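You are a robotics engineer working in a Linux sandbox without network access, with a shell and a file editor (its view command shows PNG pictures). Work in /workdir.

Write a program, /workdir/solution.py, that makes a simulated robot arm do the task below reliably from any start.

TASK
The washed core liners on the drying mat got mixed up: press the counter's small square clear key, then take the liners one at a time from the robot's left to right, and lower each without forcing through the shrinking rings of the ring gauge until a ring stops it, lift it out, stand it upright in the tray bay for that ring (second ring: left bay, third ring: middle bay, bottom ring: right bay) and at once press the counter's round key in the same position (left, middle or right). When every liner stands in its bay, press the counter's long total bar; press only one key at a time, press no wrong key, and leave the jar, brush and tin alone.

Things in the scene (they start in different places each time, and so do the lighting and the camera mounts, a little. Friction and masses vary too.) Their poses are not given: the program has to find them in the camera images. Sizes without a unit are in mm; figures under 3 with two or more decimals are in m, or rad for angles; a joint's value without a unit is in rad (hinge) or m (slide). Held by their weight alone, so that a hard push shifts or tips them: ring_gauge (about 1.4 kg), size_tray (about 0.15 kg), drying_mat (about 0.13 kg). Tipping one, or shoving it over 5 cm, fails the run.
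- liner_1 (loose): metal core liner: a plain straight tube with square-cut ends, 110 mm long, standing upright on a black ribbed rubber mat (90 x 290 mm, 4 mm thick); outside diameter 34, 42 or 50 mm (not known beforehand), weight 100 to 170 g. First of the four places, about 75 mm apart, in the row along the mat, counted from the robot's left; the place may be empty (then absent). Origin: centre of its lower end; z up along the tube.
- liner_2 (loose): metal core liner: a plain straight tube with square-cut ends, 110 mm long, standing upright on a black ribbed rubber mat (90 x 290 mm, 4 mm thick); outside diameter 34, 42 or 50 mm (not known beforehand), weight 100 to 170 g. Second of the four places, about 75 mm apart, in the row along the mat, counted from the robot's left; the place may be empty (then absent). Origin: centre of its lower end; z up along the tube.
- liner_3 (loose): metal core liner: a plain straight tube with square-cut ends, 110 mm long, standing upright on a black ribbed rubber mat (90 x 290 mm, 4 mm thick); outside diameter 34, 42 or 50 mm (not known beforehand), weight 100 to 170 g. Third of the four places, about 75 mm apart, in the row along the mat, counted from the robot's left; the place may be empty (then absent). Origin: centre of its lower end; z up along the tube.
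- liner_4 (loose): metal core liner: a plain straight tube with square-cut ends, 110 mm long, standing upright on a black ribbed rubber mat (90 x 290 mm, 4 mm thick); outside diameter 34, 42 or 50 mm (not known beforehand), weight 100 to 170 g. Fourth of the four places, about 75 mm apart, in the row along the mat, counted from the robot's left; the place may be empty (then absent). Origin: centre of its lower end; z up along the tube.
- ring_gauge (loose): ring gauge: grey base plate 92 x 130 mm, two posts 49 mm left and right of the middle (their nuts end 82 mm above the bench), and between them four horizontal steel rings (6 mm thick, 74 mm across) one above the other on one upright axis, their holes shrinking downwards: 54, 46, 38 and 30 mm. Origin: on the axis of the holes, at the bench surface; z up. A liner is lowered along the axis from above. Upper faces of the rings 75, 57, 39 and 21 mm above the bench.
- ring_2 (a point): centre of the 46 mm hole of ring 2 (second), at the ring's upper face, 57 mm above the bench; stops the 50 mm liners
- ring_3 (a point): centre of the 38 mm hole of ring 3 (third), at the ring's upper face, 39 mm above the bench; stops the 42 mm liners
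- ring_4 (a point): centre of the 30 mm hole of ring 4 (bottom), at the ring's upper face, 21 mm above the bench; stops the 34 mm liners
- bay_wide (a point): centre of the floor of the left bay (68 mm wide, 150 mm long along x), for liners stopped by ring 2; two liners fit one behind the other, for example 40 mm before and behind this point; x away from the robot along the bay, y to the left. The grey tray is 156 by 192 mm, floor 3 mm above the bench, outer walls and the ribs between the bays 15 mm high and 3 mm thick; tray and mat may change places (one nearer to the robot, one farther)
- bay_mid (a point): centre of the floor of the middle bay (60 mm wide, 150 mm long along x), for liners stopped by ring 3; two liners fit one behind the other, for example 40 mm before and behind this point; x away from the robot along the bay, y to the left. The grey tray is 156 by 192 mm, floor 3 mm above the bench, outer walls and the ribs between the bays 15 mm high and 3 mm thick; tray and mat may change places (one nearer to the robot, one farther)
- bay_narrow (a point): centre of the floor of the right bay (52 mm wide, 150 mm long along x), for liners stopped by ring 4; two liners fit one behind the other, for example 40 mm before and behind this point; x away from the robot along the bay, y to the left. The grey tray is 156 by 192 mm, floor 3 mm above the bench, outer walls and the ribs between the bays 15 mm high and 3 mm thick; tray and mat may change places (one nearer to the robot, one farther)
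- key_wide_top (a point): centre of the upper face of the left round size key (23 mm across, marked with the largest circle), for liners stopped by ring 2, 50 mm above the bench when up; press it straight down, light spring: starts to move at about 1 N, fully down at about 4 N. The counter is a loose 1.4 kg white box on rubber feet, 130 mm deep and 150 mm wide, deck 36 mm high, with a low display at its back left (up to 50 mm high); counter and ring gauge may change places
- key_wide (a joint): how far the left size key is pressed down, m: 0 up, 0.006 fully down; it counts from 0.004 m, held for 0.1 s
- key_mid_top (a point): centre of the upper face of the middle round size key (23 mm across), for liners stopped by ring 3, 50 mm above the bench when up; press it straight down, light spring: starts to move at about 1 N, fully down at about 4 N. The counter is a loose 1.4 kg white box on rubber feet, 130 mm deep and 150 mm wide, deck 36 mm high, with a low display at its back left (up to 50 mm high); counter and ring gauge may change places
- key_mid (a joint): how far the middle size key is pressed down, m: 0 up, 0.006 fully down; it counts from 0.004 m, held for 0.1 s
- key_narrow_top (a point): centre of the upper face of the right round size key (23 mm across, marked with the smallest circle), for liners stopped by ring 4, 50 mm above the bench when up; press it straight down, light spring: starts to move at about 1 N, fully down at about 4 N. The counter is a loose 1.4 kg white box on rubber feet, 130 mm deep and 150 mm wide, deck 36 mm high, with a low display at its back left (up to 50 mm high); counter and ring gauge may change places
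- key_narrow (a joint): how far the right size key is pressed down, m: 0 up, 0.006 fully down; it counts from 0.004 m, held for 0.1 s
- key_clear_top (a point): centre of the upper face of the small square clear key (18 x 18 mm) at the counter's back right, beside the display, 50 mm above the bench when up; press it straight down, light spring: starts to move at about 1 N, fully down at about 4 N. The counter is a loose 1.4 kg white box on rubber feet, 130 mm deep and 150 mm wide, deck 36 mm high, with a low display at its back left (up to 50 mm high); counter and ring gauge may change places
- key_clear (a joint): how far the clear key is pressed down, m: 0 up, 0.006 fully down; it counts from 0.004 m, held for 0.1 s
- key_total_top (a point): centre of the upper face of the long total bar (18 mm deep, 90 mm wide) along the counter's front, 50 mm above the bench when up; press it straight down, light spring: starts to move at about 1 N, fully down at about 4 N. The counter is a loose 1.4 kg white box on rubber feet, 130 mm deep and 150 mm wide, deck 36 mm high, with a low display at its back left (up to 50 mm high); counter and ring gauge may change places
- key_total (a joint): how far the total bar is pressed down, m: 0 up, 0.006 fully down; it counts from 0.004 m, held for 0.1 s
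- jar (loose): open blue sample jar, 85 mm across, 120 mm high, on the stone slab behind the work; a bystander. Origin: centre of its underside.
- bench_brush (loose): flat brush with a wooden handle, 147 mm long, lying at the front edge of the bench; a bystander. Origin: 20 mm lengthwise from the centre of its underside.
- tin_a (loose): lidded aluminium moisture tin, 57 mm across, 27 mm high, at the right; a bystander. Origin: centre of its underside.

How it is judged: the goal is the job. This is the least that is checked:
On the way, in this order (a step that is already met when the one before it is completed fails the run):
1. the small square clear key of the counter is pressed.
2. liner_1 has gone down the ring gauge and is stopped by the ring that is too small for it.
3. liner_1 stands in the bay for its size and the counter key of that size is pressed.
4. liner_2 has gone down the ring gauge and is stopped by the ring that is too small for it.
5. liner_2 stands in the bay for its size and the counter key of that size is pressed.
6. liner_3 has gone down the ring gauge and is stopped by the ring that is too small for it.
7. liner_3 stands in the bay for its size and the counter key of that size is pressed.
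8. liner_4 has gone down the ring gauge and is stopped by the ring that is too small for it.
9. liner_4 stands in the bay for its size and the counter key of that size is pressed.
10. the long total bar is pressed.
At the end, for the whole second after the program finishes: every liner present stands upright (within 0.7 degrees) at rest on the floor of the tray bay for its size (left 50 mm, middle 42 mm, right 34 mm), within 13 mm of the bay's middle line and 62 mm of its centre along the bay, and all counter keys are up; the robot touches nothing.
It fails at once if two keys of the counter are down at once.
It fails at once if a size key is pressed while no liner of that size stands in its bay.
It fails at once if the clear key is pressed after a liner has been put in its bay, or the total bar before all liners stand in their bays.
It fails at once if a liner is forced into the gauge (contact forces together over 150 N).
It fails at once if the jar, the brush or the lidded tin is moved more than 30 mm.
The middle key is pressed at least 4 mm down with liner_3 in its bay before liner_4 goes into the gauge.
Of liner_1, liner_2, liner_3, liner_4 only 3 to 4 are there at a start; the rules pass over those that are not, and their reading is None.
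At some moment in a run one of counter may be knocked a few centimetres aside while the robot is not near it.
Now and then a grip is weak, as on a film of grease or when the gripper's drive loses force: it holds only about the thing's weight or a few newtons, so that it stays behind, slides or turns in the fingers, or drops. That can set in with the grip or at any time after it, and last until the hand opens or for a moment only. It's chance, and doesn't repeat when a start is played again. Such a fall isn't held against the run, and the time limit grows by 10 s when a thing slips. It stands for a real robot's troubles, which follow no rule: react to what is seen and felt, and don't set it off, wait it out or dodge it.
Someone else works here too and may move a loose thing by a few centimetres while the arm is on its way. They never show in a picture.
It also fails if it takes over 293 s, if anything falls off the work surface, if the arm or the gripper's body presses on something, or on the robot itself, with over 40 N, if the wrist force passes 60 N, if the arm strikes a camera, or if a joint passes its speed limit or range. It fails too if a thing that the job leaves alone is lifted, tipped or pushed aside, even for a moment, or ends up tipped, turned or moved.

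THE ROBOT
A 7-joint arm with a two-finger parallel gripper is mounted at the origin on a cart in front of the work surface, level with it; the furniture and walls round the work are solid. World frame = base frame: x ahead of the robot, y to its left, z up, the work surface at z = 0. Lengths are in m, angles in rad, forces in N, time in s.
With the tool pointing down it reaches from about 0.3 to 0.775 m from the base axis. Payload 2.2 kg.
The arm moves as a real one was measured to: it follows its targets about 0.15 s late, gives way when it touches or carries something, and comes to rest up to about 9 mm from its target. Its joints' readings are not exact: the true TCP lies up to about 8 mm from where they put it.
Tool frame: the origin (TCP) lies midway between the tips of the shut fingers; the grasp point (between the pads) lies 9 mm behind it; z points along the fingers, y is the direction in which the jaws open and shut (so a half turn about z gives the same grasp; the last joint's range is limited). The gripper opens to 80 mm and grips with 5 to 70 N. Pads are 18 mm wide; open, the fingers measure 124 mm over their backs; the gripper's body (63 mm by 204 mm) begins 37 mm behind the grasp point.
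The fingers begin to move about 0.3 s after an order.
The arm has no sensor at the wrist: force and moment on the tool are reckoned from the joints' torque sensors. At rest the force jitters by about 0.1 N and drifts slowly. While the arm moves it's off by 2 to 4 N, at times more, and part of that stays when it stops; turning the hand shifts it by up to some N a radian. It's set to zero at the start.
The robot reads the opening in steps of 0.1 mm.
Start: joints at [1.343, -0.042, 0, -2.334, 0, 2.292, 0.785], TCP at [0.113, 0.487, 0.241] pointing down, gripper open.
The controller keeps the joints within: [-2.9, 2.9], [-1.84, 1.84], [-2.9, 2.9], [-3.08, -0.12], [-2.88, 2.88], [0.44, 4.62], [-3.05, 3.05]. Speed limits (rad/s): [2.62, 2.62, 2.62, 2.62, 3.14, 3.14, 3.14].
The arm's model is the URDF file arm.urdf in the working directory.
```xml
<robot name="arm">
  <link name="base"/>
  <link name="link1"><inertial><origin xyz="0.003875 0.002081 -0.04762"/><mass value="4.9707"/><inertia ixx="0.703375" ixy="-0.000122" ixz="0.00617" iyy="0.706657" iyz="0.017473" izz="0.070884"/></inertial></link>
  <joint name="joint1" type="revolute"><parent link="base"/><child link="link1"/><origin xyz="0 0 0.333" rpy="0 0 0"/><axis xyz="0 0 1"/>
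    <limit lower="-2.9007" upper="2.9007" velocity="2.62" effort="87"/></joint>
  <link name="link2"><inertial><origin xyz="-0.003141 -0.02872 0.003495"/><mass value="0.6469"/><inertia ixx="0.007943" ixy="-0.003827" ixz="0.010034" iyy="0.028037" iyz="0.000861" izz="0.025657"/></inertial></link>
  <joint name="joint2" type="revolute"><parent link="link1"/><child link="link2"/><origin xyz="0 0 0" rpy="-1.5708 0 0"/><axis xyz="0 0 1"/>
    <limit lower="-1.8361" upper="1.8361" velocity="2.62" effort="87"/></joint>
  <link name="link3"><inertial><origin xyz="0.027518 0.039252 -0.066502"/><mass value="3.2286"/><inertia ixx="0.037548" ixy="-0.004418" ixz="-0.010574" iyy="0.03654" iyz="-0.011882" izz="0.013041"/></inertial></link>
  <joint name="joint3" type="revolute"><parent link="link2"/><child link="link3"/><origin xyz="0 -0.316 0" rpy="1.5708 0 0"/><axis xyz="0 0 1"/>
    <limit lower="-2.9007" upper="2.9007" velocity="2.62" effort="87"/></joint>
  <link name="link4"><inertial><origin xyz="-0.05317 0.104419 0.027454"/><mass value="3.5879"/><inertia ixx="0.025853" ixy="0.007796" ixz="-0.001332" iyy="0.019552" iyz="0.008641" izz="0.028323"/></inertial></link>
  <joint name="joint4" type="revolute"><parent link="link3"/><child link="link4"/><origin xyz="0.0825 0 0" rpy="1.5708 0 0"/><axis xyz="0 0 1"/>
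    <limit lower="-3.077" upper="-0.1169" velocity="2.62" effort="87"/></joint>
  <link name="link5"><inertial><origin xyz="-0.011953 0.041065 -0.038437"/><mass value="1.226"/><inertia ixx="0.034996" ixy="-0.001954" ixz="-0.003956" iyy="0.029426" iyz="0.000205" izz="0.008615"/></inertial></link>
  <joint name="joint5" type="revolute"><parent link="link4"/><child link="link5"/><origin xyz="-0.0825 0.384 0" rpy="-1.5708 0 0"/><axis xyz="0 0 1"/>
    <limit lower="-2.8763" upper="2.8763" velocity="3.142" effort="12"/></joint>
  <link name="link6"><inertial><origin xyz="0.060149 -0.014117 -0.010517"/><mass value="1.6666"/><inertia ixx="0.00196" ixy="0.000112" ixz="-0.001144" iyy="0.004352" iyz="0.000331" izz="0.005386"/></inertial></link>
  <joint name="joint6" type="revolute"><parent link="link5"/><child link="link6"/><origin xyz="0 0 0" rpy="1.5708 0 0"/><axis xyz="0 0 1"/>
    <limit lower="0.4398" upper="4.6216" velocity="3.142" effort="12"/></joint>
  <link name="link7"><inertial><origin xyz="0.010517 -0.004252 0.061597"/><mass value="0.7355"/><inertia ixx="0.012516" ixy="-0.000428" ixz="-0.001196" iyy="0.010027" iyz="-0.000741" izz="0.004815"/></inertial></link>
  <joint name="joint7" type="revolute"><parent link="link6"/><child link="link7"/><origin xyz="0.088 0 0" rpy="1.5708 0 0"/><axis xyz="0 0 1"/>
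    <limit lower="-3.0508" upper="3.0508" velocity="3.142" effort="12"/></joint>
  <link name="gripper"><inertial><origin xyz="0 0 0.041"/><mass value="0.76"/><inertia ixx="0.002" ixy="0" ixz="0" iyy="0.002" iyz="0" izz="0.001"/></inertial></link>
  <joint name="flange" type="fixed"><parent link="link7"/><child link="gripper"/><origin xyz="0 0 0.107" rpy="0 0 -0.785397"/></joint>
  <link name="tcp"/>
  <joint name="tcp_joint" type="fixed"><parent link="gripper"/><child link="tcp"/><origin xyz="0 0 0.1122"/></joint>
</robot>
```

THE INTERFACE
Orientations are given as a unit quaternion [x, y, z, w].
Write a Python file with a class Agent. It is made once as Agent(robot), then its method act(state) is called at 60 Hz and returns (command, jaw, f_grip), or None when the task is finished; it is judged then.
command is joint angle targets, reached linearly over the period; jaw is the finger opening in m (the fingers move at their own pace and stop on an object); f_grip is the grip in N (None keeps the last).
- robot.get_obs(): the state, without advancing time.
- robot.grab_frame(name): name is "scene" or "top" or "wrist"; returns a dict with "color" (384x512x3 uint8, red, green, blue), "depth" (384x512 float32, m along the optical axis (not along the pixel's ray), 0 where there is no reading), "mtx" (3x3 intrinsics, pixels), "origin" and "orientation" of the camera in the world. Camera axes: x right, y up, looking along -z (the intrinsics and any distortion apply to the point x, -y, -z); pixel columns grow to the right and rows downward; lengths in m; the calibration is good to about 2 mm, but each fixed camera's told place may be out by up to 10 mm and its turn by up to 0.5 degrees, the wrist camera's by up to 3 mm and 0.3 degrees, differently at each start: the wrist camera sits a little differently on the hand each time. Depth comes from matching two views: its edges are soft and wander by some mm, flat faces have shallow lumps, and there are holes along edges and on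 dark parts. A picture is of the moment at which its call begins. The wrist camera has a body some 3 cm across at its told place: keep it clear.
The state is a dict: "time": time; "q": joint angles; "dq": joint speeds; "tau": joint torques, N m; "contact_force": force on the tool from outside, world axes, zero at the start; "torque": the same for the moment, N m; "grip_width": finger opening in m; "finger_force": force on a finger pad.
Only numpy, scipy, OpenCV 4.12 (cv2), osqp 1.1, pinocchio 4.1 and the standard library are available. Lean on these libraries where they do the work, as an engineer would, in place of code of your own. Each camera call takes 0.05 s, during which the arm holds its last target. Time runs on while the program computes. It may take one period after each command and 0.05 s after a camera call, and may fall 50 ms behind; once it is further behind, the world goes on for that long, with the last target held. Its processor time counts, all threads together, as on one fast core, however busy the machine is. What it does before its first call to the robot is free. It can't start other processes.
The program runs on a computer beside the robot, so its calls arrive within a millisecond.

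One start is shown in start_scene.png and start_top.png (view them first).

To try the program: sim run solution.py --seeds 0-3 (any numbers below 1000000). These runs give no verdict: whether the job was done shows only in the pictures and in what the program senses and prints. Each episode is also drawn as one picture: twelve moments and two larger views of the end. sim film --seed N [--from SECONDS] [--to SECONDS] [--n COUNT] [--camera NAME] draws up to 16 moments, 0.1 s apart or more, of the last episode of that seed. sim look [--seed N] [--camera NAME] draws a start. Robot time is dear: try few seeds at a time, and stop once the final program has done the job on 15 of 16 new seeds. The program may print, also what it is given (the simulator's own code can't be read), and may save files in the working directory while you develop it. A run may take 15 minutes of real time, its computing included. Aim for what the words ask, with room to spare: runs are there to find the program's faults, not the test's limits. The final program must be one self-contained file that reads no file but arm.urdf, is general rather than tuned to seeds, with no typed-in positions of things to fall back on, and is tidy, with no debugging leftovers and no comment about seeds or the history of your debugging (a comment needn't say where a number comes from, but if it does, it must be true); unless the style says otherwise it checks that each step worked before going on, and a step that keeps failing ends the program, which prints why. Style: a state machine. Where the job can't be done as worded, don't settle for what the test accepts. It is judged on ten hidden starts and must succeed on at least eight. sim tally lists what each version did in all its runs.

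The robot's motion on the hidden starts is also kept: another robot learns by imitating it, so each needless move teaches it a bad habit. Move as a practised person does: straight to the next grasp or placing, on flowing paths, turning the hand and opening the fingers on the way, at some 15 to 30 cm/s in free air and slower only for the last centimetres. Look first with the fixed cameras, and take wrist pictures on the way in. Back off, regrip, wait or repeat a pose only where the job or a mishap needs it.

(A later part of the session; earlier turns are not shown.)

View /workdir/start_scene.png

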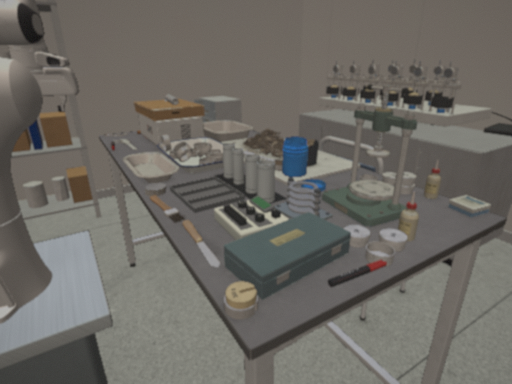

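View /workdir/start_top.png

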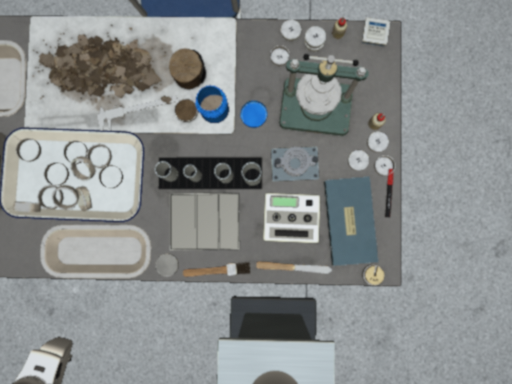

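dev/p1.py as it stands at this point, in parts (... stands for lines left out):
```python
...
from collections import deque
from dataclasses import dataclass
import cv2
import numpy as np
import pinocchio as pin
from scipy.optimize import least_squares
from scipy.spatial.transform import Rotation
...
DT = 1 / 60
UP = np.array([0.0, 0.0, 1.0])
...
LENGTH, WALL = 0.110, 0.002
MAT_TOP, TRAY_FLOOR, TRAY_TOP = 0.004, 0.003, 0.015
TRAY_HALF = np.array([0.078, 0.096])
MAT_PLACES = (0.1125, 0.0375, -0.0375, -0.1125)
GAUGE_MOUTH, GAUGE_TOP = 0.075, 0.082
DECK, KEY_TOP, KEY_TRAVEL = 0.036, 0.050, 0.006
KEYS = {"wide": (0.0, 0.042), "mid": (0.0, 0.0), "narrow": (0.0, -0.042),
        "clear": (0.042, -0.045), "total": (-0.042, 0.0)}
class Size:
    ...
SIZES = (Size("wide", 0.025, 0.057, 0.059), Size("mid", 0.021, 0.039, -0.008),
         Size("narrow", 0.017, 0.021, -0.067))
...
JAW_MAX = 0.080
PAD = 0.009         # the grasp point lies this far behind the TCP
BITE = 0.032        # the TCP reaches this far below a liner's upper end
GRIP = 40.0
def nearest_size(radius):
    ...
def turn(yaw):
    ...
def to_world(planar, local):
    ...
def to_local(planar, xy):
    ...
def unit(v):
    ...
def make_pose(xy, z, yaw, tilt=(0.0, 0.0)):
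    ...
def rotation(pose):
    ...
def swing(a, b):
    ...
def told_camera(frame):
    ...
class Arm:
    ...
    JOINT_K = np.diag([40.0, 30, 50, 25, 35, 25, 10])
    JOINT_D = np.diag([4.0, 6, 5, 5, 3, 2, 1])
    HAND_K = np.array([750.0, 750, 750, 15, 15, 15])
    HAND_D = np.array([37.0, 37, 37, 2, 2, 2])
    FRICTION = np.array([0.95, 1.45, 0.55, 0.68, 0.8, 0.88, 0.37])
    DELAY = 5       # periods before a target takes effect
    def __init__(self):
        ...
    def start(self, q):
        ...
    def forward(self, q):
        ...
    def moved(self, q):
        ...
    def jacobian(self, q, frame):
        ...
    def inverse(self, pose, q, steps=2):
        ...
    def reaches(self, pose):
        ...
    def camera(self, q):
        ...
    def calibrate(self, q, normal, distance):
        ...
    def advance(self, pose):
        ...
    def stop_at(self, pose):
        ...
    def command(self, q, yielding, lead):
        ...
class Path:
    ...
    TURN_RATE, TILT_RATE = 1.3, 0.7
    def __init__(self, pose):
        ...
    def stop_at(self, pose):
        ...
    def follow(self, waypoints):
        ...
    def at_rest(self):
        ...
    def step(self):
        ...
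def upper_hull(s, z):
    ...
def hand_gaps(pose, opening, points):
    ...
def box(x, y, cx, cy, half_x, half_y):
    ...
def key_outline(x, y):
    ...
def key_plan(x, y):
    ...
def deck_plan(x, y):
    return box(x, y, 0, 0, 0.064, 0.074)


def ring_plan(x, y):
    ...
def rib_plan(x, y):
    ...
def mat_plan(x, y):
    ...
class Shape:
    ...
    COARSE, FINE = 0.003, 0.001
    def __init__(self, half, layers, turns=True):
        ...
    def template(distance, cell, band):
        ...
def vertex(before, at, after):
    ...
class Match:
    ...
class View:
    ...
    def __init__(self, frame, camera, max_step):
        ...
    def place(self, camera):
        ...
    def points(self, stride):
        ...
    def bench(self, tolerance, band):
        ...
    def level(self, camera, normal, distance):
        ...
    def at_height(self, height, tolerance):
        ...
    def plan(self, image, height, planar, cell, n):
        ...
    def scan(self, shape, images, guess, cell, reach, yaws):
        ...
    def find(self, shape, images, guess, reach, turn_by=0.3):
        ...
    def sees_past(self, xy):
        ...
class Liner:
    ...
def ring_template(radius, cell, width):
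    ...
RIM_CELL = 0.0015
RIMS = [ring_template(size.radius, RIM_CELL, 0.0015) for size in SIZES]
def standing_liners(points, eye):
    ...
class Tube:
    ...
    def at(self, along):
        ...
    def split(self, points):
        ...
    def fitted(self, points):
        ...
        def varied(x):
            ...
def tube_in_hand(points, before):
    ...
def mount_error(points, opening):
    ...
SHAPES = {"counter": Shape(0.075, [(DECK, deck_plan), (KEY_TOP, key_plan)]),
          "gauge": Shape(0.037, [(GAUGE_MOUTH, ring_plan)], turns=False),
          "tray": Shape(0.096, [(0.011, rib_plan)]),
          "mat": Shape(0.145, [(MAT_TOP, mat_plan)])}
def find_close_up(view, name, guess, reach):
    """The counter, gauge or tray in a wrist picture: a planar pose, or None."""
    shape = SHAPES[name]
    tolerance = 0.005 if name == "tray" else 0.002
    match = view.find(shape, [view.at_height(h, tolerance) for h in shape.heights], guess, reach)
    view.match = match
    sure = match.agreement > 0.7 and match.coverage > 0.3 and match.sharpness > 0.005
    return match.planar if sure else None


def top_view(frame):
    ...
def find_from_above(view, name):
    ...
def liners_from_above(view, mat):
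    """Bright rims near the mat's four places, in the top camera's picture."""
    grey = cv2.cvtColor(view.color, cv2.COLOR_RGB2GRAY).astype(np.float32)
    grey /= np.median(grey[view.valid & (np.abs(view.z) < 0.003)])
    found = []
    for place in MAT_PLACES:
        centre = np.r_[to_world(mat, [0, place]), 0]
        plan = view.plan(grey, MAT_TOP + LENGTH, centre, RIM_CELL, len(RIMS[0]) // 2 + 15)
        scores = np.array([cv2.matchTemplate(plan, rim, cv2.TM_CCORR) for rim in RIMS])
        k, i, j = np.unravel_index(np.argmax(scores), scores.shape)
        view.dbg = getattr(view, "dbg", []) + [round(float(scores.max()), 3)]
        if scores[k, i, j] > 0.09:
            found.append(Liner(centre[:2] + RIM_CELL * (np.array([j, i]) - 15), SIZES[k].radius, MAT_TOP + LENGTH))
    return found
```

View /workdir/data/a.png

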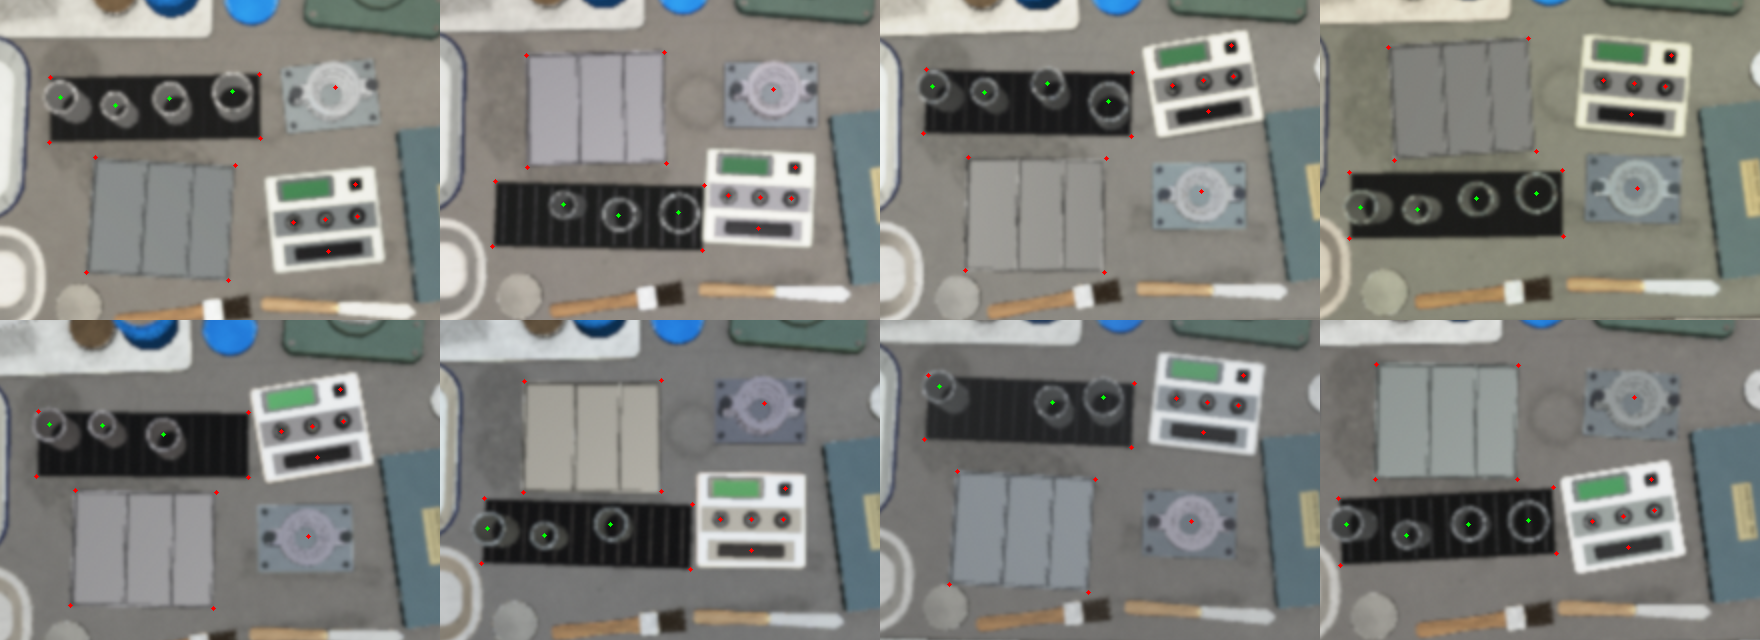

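```bash
cd /workdir; df -h . | tail -1
sed -i 's/box(x, y, 0, 0, 0.064, 0.074)/box(x, y, 0, 0, 0.063, 0.073)/; s/match.agreement > 0.7 and/match.agreement > 0.65 and/; s/scores\[k, i, j\] > 0.09/scores[k, i, j] > 0.08/; /view.dbg/d' dev/p1.py
cat > dev/p2.py <<'E'


# --------------------------------------------------------------------------- the job

CRUISE, LIFT, NEAR, CREEP = 0.28, 0.16, 0.10, 0.03
YAWS = np.radians(np.arange(-110, 51, 10))
MAX_TRIES = 4


class Mishap(Exception):
    """A step went wrong; the state machine goes on in the named state."""

    def __init__(self, reason, state):
        super().__init__(reason)
        self.state = state


def circle(xy, radius, heights):
    angles = np.linspace(0, 2 * np.pi, 20, endpoint=False)
    rim = xy + radius * np.c_[np.cos(angles), np.sin(angles)]
    return np.vstack([np.c_[rim, np.full(len(rim), z)] for z in heights])


def columns(points):
    """Points thinned to a 1 cm plan and filled in downwards, as a top view hides what is beneath."""
    points = points[np.argsort(-points[:, 2])]
    tops = points[np.unique(np.round(points[:, :2] / 0.01), axis=0, return_index=True)[1]]
    filled = np.vstack([tops - drop * UP for drop in np.arange(0, 0.4, 0.025)])
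    return filled[filled[:, 2] > 0.012]


class Agent:
    """The state machine.  Each state is a generator that yields once per control period and
    returns the name of the next state:

        survey -> clear -> choose -> pick -> gauge -> place -> count -> choose ... -> total
    """

    def __init__(self, robot):
        self.robot, self.arm = robot, Arm()
        self.path = self.obs = self.hand = self.clock = None
        self.jaw, self.yielding, self.shutter = JAW_MAX, False, False
        self.forces = deque(maxlen=30)
        self.where = {}                 # planar poses of counter, gauge, tray and mat
        self.clutter = np.zeros((0, 3))
        self.liners = []                # the liners known to be standing
        self.liner = None               # the one being worked on
        self.size = None                # its size, once a ring has stopped it
        self.held = None                # a Tube in tool axes
        self.held_width = self.held_end = None
        self.counted = []
        self.tries = {}
        self.machine = self.run()

    # ---- the control period

    def act(self, state):
        self.sense(state)
        if self.path is None:
            self.arm.start(self.obs["q"])
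            self.path = Path(make_pose(self.tcp, self.tcp[2], np.arctan2(*self.hand.rotation[1::-1, 0])))
            self.clock = self.time - DT
        if next(self.machine, "done") == "done":
            return None
        for _ in range(int(np.clip(round((self.time - self.clock) / DT), 1, 5))):
            self.arm.advance(self.path.step())
        self.clock = self.time
        # A picture freezes the target, so the target is led by half of that pause.
        return self.arm.command(self.obs["q"], self.yielding, 0.025 * self.shutter), self.jaw, GRIP

    def sense(self, state):
        self.obs, self.time = state, state["time"]
        self.hand = self.arm.forward(state["q"] + self.arm.offsets)
        self.tcp = self.hand.translation
        self.forces.append(state["contact_force"][2])

    def run(self):
        state = "survey"
        while state is not None:
            self.say(state)
            try:
                state = yield from getattr(self, state)()
            except Mishap as mishap:
                self.say(f"{state}: {mishap}")
                self.yielding = self.shutter = False
                self.tries[state] = self.tries.get(state, 0) + 1
                if mishap.state is None or self.tries[state] >= MAX_TRIES:
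                    self.say(f"giving up in state {state}: {mishap}")
                    self.path.follow([])
                    yield from self.settle()
                    return
                state = mishap.state

    def say(self, text):
        print(f"{self.time:6.2f} {text}")

    def tick(self):
        yield
        if self.held is not None and self.obs["grip_width"] < self.held_width - 0.005:
            raise Mishap("the liner has left the fingers", "recover")

    def until(self, condition, timeout):
        end = self.time + timeout
        while not condition():
            if self.time >= end - 1e-6:
                return False
            yield from self.tick()
        return True

    def wait(self, seconds):
        yield from self.until(lambda: False, seconds)

    def settle(self):
        yield from self.until(lambda: self.path.at_rest, 10)

    # ---- looking

    def picture(self):
        """A levelled wrist picture, which also refreshes the calibration, the liners and the grip."""
        self.shutter = True
        yield from self.tick()
        self.shutter = False
        q = self.robot.get_obs()["q"]
        view = View(self.robot.grab_frame("wrist"), self.arm.camera(q)[1], 0.012)
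        plane = view.bench(0.001, 0.02)
        trusted = plane is not None and self.arm.calibrate(q, *plane)
        hand, camera = self.arm.camera(q)
        view.place(camera)
        points = view.points(2)
        local = (points - hand.translation) @ hand.rotation
        outside = (local[:, 2] > 0.012) | (np.abs(local[:, 0]) > 0.02)
        outside |= np.abs(local[:, 1]) < self.obs["grip_width"] / 2 - 0.004
        self.dbg = dict(trusted=trusted, plane=plane is not None)
        if self.held is not None:
            self.check_grip(local)
            along, off = self.held.split(local)
            outside &= (off > 0.006) | (along > LENGTH + 0.01)
        view.scenery = points[outside]
        self.track_liners(view)
        self.sense(self.robot.get_obs())
        return view

    def check_grip(self, local):
        tube = tube_in_hand(local, self.held)
        self.dbg["tube"] = tube
        if tube is not None:
            self.held = tube

    def track_liners(self, view):
        seen = standing_liners(view.scenery, view.camera.translation)
        unseen = list(self.liners)
        for liner in seen:
            known = min(unseen, key=lambda other: np.linalg.norm(other.xy - liner.xy), default=None)
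            if known is None or np.linalg.norm(known.xy - liner.xy) > 0.035:
                self.liners.append(liner)
            else:
                known.xy, known.radius, known.top = liner.xy, liner.radius, liner.top
                unseen.remove(known)
        self.liners = [liner for liner in self.liners if liner not in unseen or not view.sees_past(liner.xy)]
        view.liners = [liner for liner in self.liners if liner not in unseen]

    def locate(self, name):
        """A watcher for approach() that keeps a thing's planar pose up to date."""
        def watch(view):
            planar = find_close_up(view, name, self.where[name], 0.07)
            if planar is not None:
                self.where[name] = planar
            return planar is not None
        return watch

    def in_tray(self, xy):
        return np.all(np.abs(to_local(self.where["tray"], xy)) < TRAY_HALF)

    def in_bay(self, liner, size):
        x, y = to_local(self.where["tray"], liner.xy)
        return (liner.radius == size.radius and abs(x) < 0.060 and abs(y - size.bay) < 0.012
                and abs(liner.top - TRAY_FLOOR - LENGTH) < 0.005)

    def leftmost_waiting(self):
        return max((liner for liner in self.liners if not self.in_tray(liner.xy)),
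                   key=lambda liner: liner.xy[1], default=None)

    # ---- planning

    def obstacles(self, but=None):
        """Points to keep away from, and the room wanted round each."""
        gauge, counter = self.where["gauge"], self.where["counter"]
        deck = np.mgrid[-0.06:0.061:0.02, -0.07:0.071:0.02].reshape(2, -1).T
        groups = [(self.clutter, 0.022), (np.c_[counter[:2] + deck @ turn(counter[2]).T,
                                                np.full(len(deck), DECK)], 0.004),
                  (circle(gauge[:2], 0.037, (0.02, 0.05, GAUGE_MOUTH)), 0.01)]
        groups += [(circle(gauge[:2] + [0, side], 0.01, (0.02, 0.05, GAUGE_TOP)), 0.01) for side in (-0.049, 0.049)]
        groups += [(circle(liner.xy, liner.radius, liner.top - np.arange(0, 0.1, 0.016)), 0.014)
                   for liner in self.liners if liner is not but]
        return np.vstack([p for p, _ in groups]), np.concatenate([np.full(len(p), room) for p, room in groups])

    def best_yaw(self, xy, z, opening, but=None):
        """The yaw nearest to the present one that leaves the hand room there, and its cost."""
        points, room = self.obstacles(but)
        near = (np.linalg.norm(points[:, :2] - xy, axis=1) < 0.14) & (points[:, 2] > z - 0.02)
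        points, room = points[near], room[near]
        now = self.path.lead[3] if self.path.lead[3] < YAWS[-1] else -1.0
        options = []
        for yaw in YAWS:
            pose = make_pose(xy, z, yaw)
            lack = np.max(1 - hand_gaps(pose, opening, points) / room, initial=0.0)
            options.append((10 * lack + 10 * lack ** 2 + abs(yaw - now) + 0.3 * abs(yaw + 1.0), yaw))
        for cost, yaw in sorted(options):
            if self.arm.reaches(make_pose(xy, z, yaw)):
                return yaw, cost
        raise Mishap("the place is out of reach", None)

    def route(self, goal, rise, but=None):
        """Waypoints over whatever is in the way to a point `rise` above the goal, then down to it."""
        start = self.path.lead
        length = np.linalg.norm((goal - start)[:2])
        if length < 0.012:
            above = goal.copy()
            above[2] = np.clip(start[2] - 3 * length, goal[2], goal[2] + rise)
            return [(above, LIFT), (goal, NEAR)]
        hang, girth = 0.0, max(self.jaw, self.obs["grip_width"]) / 2 + 0.04
        if self.held is not None:
            hang, girth = self.held.at(LENGTH)[2], self.held.radius + 0.022
        s = np.linspace(0, 1, int(length / 0.01) + 2)
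        line = start + np.outer(s, goal - start)
        points = self.obstacles(but)[0]
        points = points[np.linalg.norm(points[:, :2] - (start + goal)[:2] / 2, axis=1) < length / 2 + girth]
        beneath = np.linalg.norm(line[:, None, :2] - points[None, :, :2], axis=2) < girth
        floor = np.max(beneath * points[:, 2], axis=1, initial=TRAY_TOP) + hang + 0.022
        floor[0], floor[-1] = max(floor[0], start[2]), max(floor[-1], goal[2] + rise)
        line[:, 2] = floor
        return [(line[i], LIFT if i == 0 else CRUISE) for i in upper_hull(s, floor)] + [(goal, NEAR)]

    # ---- moving

    def approach(self, aim, watch, rise, lined_up, but=lambda: None):
        """Travel to the pose aim(), correcting it from pictures that watch() reads on the way.

        Returns once the target has been seen from close by and lined_up(goal) holds; False if
        the hand has come to rest without that.
        """
        sightings, rested = 0, 0
        goal = aim()
        while rested < 10:
            self.path.follow(self.route(goal, rise, but()))
            close = np.linalg.norm((self.path.lead - goal)[:2]) < 0.06
            if (yield from self.until(lambda: sightings and not self.path.ahead and lined_up(goal),
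                                      0.15 if close else 0.3)):
                return True
            seen = watch((yield from self.picture()))
            before, goal = goal, aim()
            if np.linalg.norm((goal - before)[:2]) > 0.008:
                sightings = 0
            sightings += seen and np.linalg.norm(self.tcp[:2] - goal[:2]) < 0.06
            rested += np.linalg.norm(self.tcp - goal[:3]) < 0.01
        return False

    def over(self, goal, tolerance):
        """Whether the hand is inside a narrow funnel that leads down to the goal."""
        return np.linalg.norm(self.tcp[:2] - goal[:2]) < tolerance + 0.15 * max(self.tcp[2] - goal[2], 0)

    def at_level(self, z):
        return np.r_[self.path.lead[:2], z, self.path.lead[3:]]

    def push(self, waypoints, limit, yield_below, linger=0.15):
        """Go down along the waypoints; stop and return True if the upward force rises by the limit."""
        self.path.follow(waypoints)
        self.rest_force = np.median(self.forces)
        end = np.inf
        while self.time < end:
            yield from self.tick()
            self.yielding = self.tcp[2] < yield_below
            if self.pressure() > limit:
                self.yielding = True
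                self.path.stop_at(self.at_level(self.tcp[2] - 0.001))
                self.arm.stop_at(self.path.pose)
                return True
            if self.path.at_rest:
                end = min(end, self.time + linger)
        return False

    def pressure(self):
        return (self.forces[-1] + self.forces[-2]) / 2 - self.rest_force

    def rise_to(self, z):
        """Start straight up; returns while the hand is still moving, so that the next move blends in."""
        self.yielding = False
        self.path.follow([(self.at_level(max(z, self.path.lead[2])), LIFT)])
        yield from self.until(lambda: not self.path.ahead, 5)

    def carrying_to(self, xy, z, yaw):
        """The hand pose that puts the held liner upright with its lower end at (xy, z)."""
        pose = make_pose(xy, z, yaw)
        lean = swing(rotation(pose) @ self.held.axis, -UP)
        pose[4:] = lean[:2] * np.clip(np.linalg.norm(lean) / 0.01 - 1, 0, 1)
        pose[:3] -= rotation(pose) @ self.held.at(LENGTH)
        return pose

    def lower_end(self):
        return self.hand.act(self.held.at(LENGTH))

    def press(self, key, state):
        """Press one key with the shut fingers, check that it went down, and start back up."""
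        self.jaw = 0.0
        bottom = KEY_TOP - KEY_TRAVEL
        plan = {}

        def aim():
            xy = to_world(self.where["counter"], KEYS[key])
            if not plan or np.linalg.norm(xy - plan["xy"]) > 0.01:
                plan.update(xy=xy, yaw=self.best_yaw(xy, bottom, 0.0)[0])
            return make_pose(xy, KEY_TOP + 0.012, plan["yaw"])

        if not (yield from self.approach(aim, self.locate("counter"), 0.035,
                                         lambda goal: self.over(goal, 0.002) and self.obs["grip_width"] < 0.004)):
            yield from self.search("counter")
            raise Mishap("the counter was not where it was last seen", state)
        yield from self.push([(self.at_level(bottom - 0.005), 0.045)], 14.0, bottom + 0.002, linger=0.2)
        down = abs(self.tcp[2] - bottom) < 0.002 and self.pressure() > 2.5
        self.say(f"key {key}: height {self.tcp[2] * 1000:.1f} mm, force {self.pressure():.1f} N")
        if down and not self.path.at_rest:
            yield from self.wait(0.2)
        yield from self.rise_to(KEY_TOP + 0.045)
        if not down:
            raise Mishap(f"the {key} key did not go down", state)

    def search(self, name):
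        """Rise for a wider view of a thing that has gone from its place."""
        yield from self.rise_to(0.30)
        yield from self.settle()
        planar = find_close_up((yield from self.picture()), name, self.where[name], 0.16)
        if planar is not None:
            self.where[name] = planar

    # ---- states

    def survey(self):
        """Find everything with the top camera, and the wrist camera's true seat from the fingers."""
        view = top_view(self.robot.grab_frame("top"))
        for name in SHAPES:
            match = find_from_above(view, name)
            if match.agreement < 0.2:
                raise Mishap(f"the {name} is not to be seen", "survey")
            self.where[name] = match.planar
        self.liners = liners_from_above(view, self.where["mat"])
        points = view.points(1)
        points = points[(points[:, 2] > 0.025) & (np.abs(points[:, :2] - [0.6, 0]) < [0.32, 0.6]).all(1)]
        for name, half in (("mat", (0.07, 0.17)), ("counter", (0.08, 0.09)), ("gauge", (0.055, 0.08))):
            points = points[(np.abs(to_local(self.where[name], points[:, :2])) > half).any(1)]
        self.clutter = columns(points)

        hand = self.arm.forward(self.robot.get_obs()["q"])
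        frame = self.robot.grab_frame("wrist")
        self.arm.mount = hand.inverse() * told_camera(frame)
        self.arm.mount.translation -= mount_error(View(frame, self.arm.mount, 0.012).points(1),
                                                  self.obs["grip_width"])
        yield
        return "clear"

    def clear(self):
        yield from self.press("clear", "clear")
        return "choose"

    def choose(self):
        yield from ()
        self.liner, self.size, self.tries = None, None, {}
        if self.leftmost_waiting() is not None:
            return "pick"
        if len(self.counted) < 3:
            raise Mishap("fewer than three liners were found", None)
        return "total"

    def pick(self):
        """Grip the liner near its upper end and start to lift it."""
        plan = {}

        def aim():
            liner = self.liner or self.leftmost_waiting()
            if liner not in self.liners:
                raise Mishap("the liner is gone from its place", "recover" if self.liner else "choose")
            self.jaw = min(JAW_MAX, 2 * liner.radius + 0.026)
            if not plan or np.linalg.norm(liner.xy - plan["xy"]) > 0.01:
                plan.update(xy=liner.xy, yaw=self.best_yaw(liner.xy, liner.top - BITE, self.jaw, liner)[0])
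            plan["liner"] = liner
            return make_pose(liner.xy, liner.top + 0.010, plan["yaw"])

        if not (yield from self.approach(aim, lambda view: (self.liner or self.leftmost_waiting()) in view.liners, 0.025,
                                         lambda goal: self.over(goal, 0.002)
                                         and abs(self.obs["grip_width"] - self.jaw) < 0.006)):
            self.liners.remove(plan["liner"])
            raise Mishap("no liner stands there", "recover" if self.liner else "choose")
        liner = self.liner = plan["liner"]
        self.rest_force = np.median(self.forces)
        self.path.follow([(self.at_level(liner.top - BITE), NEAR)])
        yield from self.until(lambda: not self.path.ahead or self.pressure() > 8, 2)
        if self.path.ahead:
            yield from self.rise_to(liner.top + 0.04)
            raise Mishap("the fingers met something on the way down", "pick")
        self.jaw = 0.0      # the fingers start late, just as the hand arrives
        yield from self.until(lambda: self.obs["grip_width"] < 2 * liner.radius + 0.002, 1.5)
        yield from self.until(lambda: self.obs["finger_force"] > GRIP / 2, 0.3)
        yield from self.wait(0.05)
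        width = self.obs["grip_width"]
        self.say(f"grip {width * 1000:.1f} mm, {self.obs['finger_force']:.1f} N")
        if abs(width - 2 * liner.radius) > 0.004:
            raise Mishap("the fingers did not close on the liner", "recover")
        self.liners.remove(liner)
        self.held_width = width
        self.held = Tube(np.array([0, 0, self.tcp[2] - liner.top]), UP, liner.radius)
        in_gauge = np.linalg.norm(liner.xy - self.where["gauge"][:2]) < 0.03
        yield from self.lift_end_to(GAUGE_MOUTH + 0.028 if in_gauge else TRAY_TOP + 0.022)
        return "gauge" if self.size is None else "place"

    def lift_end_to(self, z):
        yield from self.rise_to(z + self.tcp[2] - self.lower_end()[2])

    def gauge(self):
        """Lower the liner through the rings until one stops it; that ring tells its size."""
        expected = nearest_size(self.held.radius)
        drop = self.held.at(LENGTH)[2]
        yaw = self.best_yaw(self.where["gauge"][:2], expected.ring + drop, self.held_width)[0]

        def centred(goal):
            off = np.linalg.norm(self.lower_end()[:2] - self.where["gauge"][:2])
            return off < 0.0009 and self.tcp[2] < goal[2] + 0.012

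        def aim(z=GAUGE_MOUTH + 0.012):
            return self.carrying_to(self.where["gauge"][:2], z, yaw)

        if not (yield from self.approach(aim, self.locate("gauge"), 0.018, centred)):
            yield from self.search("gauge")
            raise Mishap("could not line up with the gauge", "gauge")
        touched = yield from self.push([(aim(expected.ring + 0.006), 0.055), (aim(expected.ring - 0.006), CREEP)],
                                       5.0, aim(expected.ring + 0.008)[2])
        yield from self.wait(0.15)
        yield from self.picture()
        height = self.lower_end()[2]
        size = min(SIZES, key=lambda size: abs(size.ring - height))
        self.say(f"stopped at {height * 1000:.1f} mm, touched {touched}, {self.pressure():.1f} N")
        if size is not expected or abs(height - size.ring) > 0.004:
            yield from self.lift_end_to(GAUGE_MOUTH + 0.02)
            raise Mishap("the liner did not come to rest on a ring too small for it", "gauge")
        self.size = size
        yield from self.lift_end_to(GAUGE_MOUTH + 0.028)
        return "place"

    def free_slot(self, opening):
        """The best free place in the liner's bay, in tray axes, and the yaw to stand it there with."""
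        size, tray = self.size, self.where["tray"]
        end = TRAY_HALF[0] - size.radius - 0.013
        options = []
        for x, penalty in ((-end, 0), (end, 0), (0.0, 100)):
            xy = to_world(tray, [x, size.bay])
            if all(np.linalg.norm(other.xy - xy) > other.radius + size.radius + 0.001 for other in self.liners):
                yaw, cost = self.best_yaw(xy, TRAY_FLOOR + self.held.at(LENGTH)[2], opening)
                options.append((cost + penalty + np.linalg.norm(xy - self.tcp[:2]), x, yaw))
        if not options:
            raise Mishap(f"the {size.name} bay is full", None)
        _, x, yaw = min(options)
        return np.array([x, size.bay]), yaw

    def place(self):
        """Stand the liner in its bay, let go, and see that it stands."""
        opening = 2 * self.size.radius + 0.014
        slot, yaw = self.free_slot(opening)

        def aim(z=TRAY_TOP + 0.010):
            return self.carrying_to(to_world(self.where["tray"], slot), z, yaw)

        if not (yield from self.approach(aim, self.locate("tray"), 0.025, lambda goal: self.over(goal, 0.0015))):
            yield from self.search("tray")
            raise Mishap("the tray was not where it was last seen", "place")
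        touched = yield from self.push([(aim(TRAY_FLOOR + 0.006), 0.07), (aim(TRAY_FLOOR - 0.004), CREEP)],
                                       4.0, aim(TRAY_FLOOR + 0.002)[2])
        end = self.lower_end()
        self.say(f"set down at {end[2] * 1000:.1f} mm, touched {touched}, {self.pressure():.1f} N")
        if end[2] > TRAY_FLOOR + 0.005:
            yield from self.lift_end_to(TRAY_TOP + 0.03)
            raise Mishap("the liner met something above the bay's floor", "place")
        self.liner = Liner(end[:2], self.size.radius, TRAY_FLOOR + LENGTH)
        self.liners.append(self.liner)
        self.held, self.jaw = None, opening
        yield from self.until(lambda: self.obs["grip_width"] > opening - 0.008, 1.5)
        yield from self.rise_to(self.liner.top + 0.035)
        view = yield from self.picture()
        self.dbg["placed"] = self.liner in view.liners, to_local(self.where["tray"], self.liner.xy) - slot, self.liner.top
        if self.liner not in view.liners or not self.in_bay(self.liner, self.size):
            raise Mishap("the liner does not stand in its bay", "recover")
        return "count"

    def count(self):
        yield from self.press(self.size.name, "count")
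        self.counted.append(self.size.name)
        return "choose"

    def total(self):
        yield from self.press("total", "total")
        yield from self.settle()
        self.say("finished; counted " + ", ".join(self.counted))

    def recover(self):
        yield from self.wait(0) if self.held is None else ()
        self.held = None
        self.path.follow([])
        yield from self.wait(1)
        self.jaw = JAW_MAX
        yield from self.wait(1)
        yield from self.rise_to(0.28)
        yield from self.settle()
        yield from self.picture()
        self.robot.grab_frame("top")
        raise Mishap("no recovery yet", None)
E
cat > dev/p3.py <<'E'


import pickle, time as _time
_Base = Agent
class _Rec:
    def __init__(s, r): s.r = r; s.frames = []
    def get_obs(s): return s.r.get_obs()
    def grab_frame(s, n):
        o = s.r.get_obs(); f = s.r.grab_frame(n); s.frames.append((n, o, f)); return f
class Agent(_Base):
    def __init__(s, robot):
        super().__init__(_Rec(robot)); s.log = []; s.pics = []; s.said = []
    def say(s, t):
        s.said.append((s.time, t))
        if ' ' in t: super().say(t)
    def picture(s):
        v = yield from super().picture()
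        s.pics.append((s.time, len(s.robot.frames) - 1, v, s.dbg, dict(s.where), s.arm.errors.copy(), [(l.xy, l.radius, l.top) for l in s.liners], s.tcp.copy(), s.held))
        if len(s.pics) > 1:
            p = s.pics[-2]; s.pics[-2] = p[:2] + (getattr(p[2], 'match', None),) + p[3:]
        return v
    def act(s, st):
        t = _time.process_time()
        try: r = super().act(st)
        except Exception:
            import traceback; traceback.print_exc(); print(traceback.format_exc()); r = None
        s.log.append(dict(s.obs, tcp=s.tcp.copy(), ref=s.path.pose.copy(), want=s.arm.wanted[0] - s.arm.offsets, u=None if r is None else r[0], cpu=_time.process_time() - t, integ=s.arm.integral.copy(), y=s.yielding, jaw=s.jaw))
        if r is None:
            name = 'data/run_%04d.pkl' % (int(s.robot.frames[0][2]['origin'][0] * 1e6) % 10000)
            d = lambda o: None if o is None else dict(vars(o))
            pics = [(p[0], p[1], d(p[2]) if isinstance(p[2], Match) else None, {k: d(v) if isinstance(v, Tube) else v for k, v in p[3].items()}) + p[4:8] + (d(p[8]),) for p in s.pics]
            fr = [(n, o, dict(f, depth=np.round(f['depth'] * 2e4).clip(0, 65535).astype('u2'), color=f['color'] if n != 'wrist' else f['color'][::2, ::2].copy())) for n, o, f in s.robot.frames]
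            pickle.dump(dict(log=s.log, pics=pics, said=s.said, frames=fr, mount=s.arm.mount.homogeneous), open(name, 'wb')); print(name)
        return r
E
cat dev/p1.py dev/p2.py dev/p3.py > dev/run.py; time sim run dev/run.py --seeds 0
```

```text
/dev/vda        252G  2.1G   80G   3% /
seed 0: ran (12.67 s, 0.09 s of it while the program computed)
  peaks (forces smoothed over 0.04 s; joint_speed as a share of its limit): {'wrist_N': 13.2, 'joint_speed': 0.33}
  printed:
      4.04 key clear: height 44.5 mm, force 11.0 N
      7.86 grip 41.2 mm, 40.0 N
      8.36 gauge: the liner has left the fingers
     11.32 recover: no recovery yet
     11.32 giving up in state recover: no recovery yet
    data/run_3204.pkl
seed 0 drawn, picture: /workdir/pics/film_10_0.png
1 run

real	0m38.353s
user	0m0.040s
sys	0m0.021s
```

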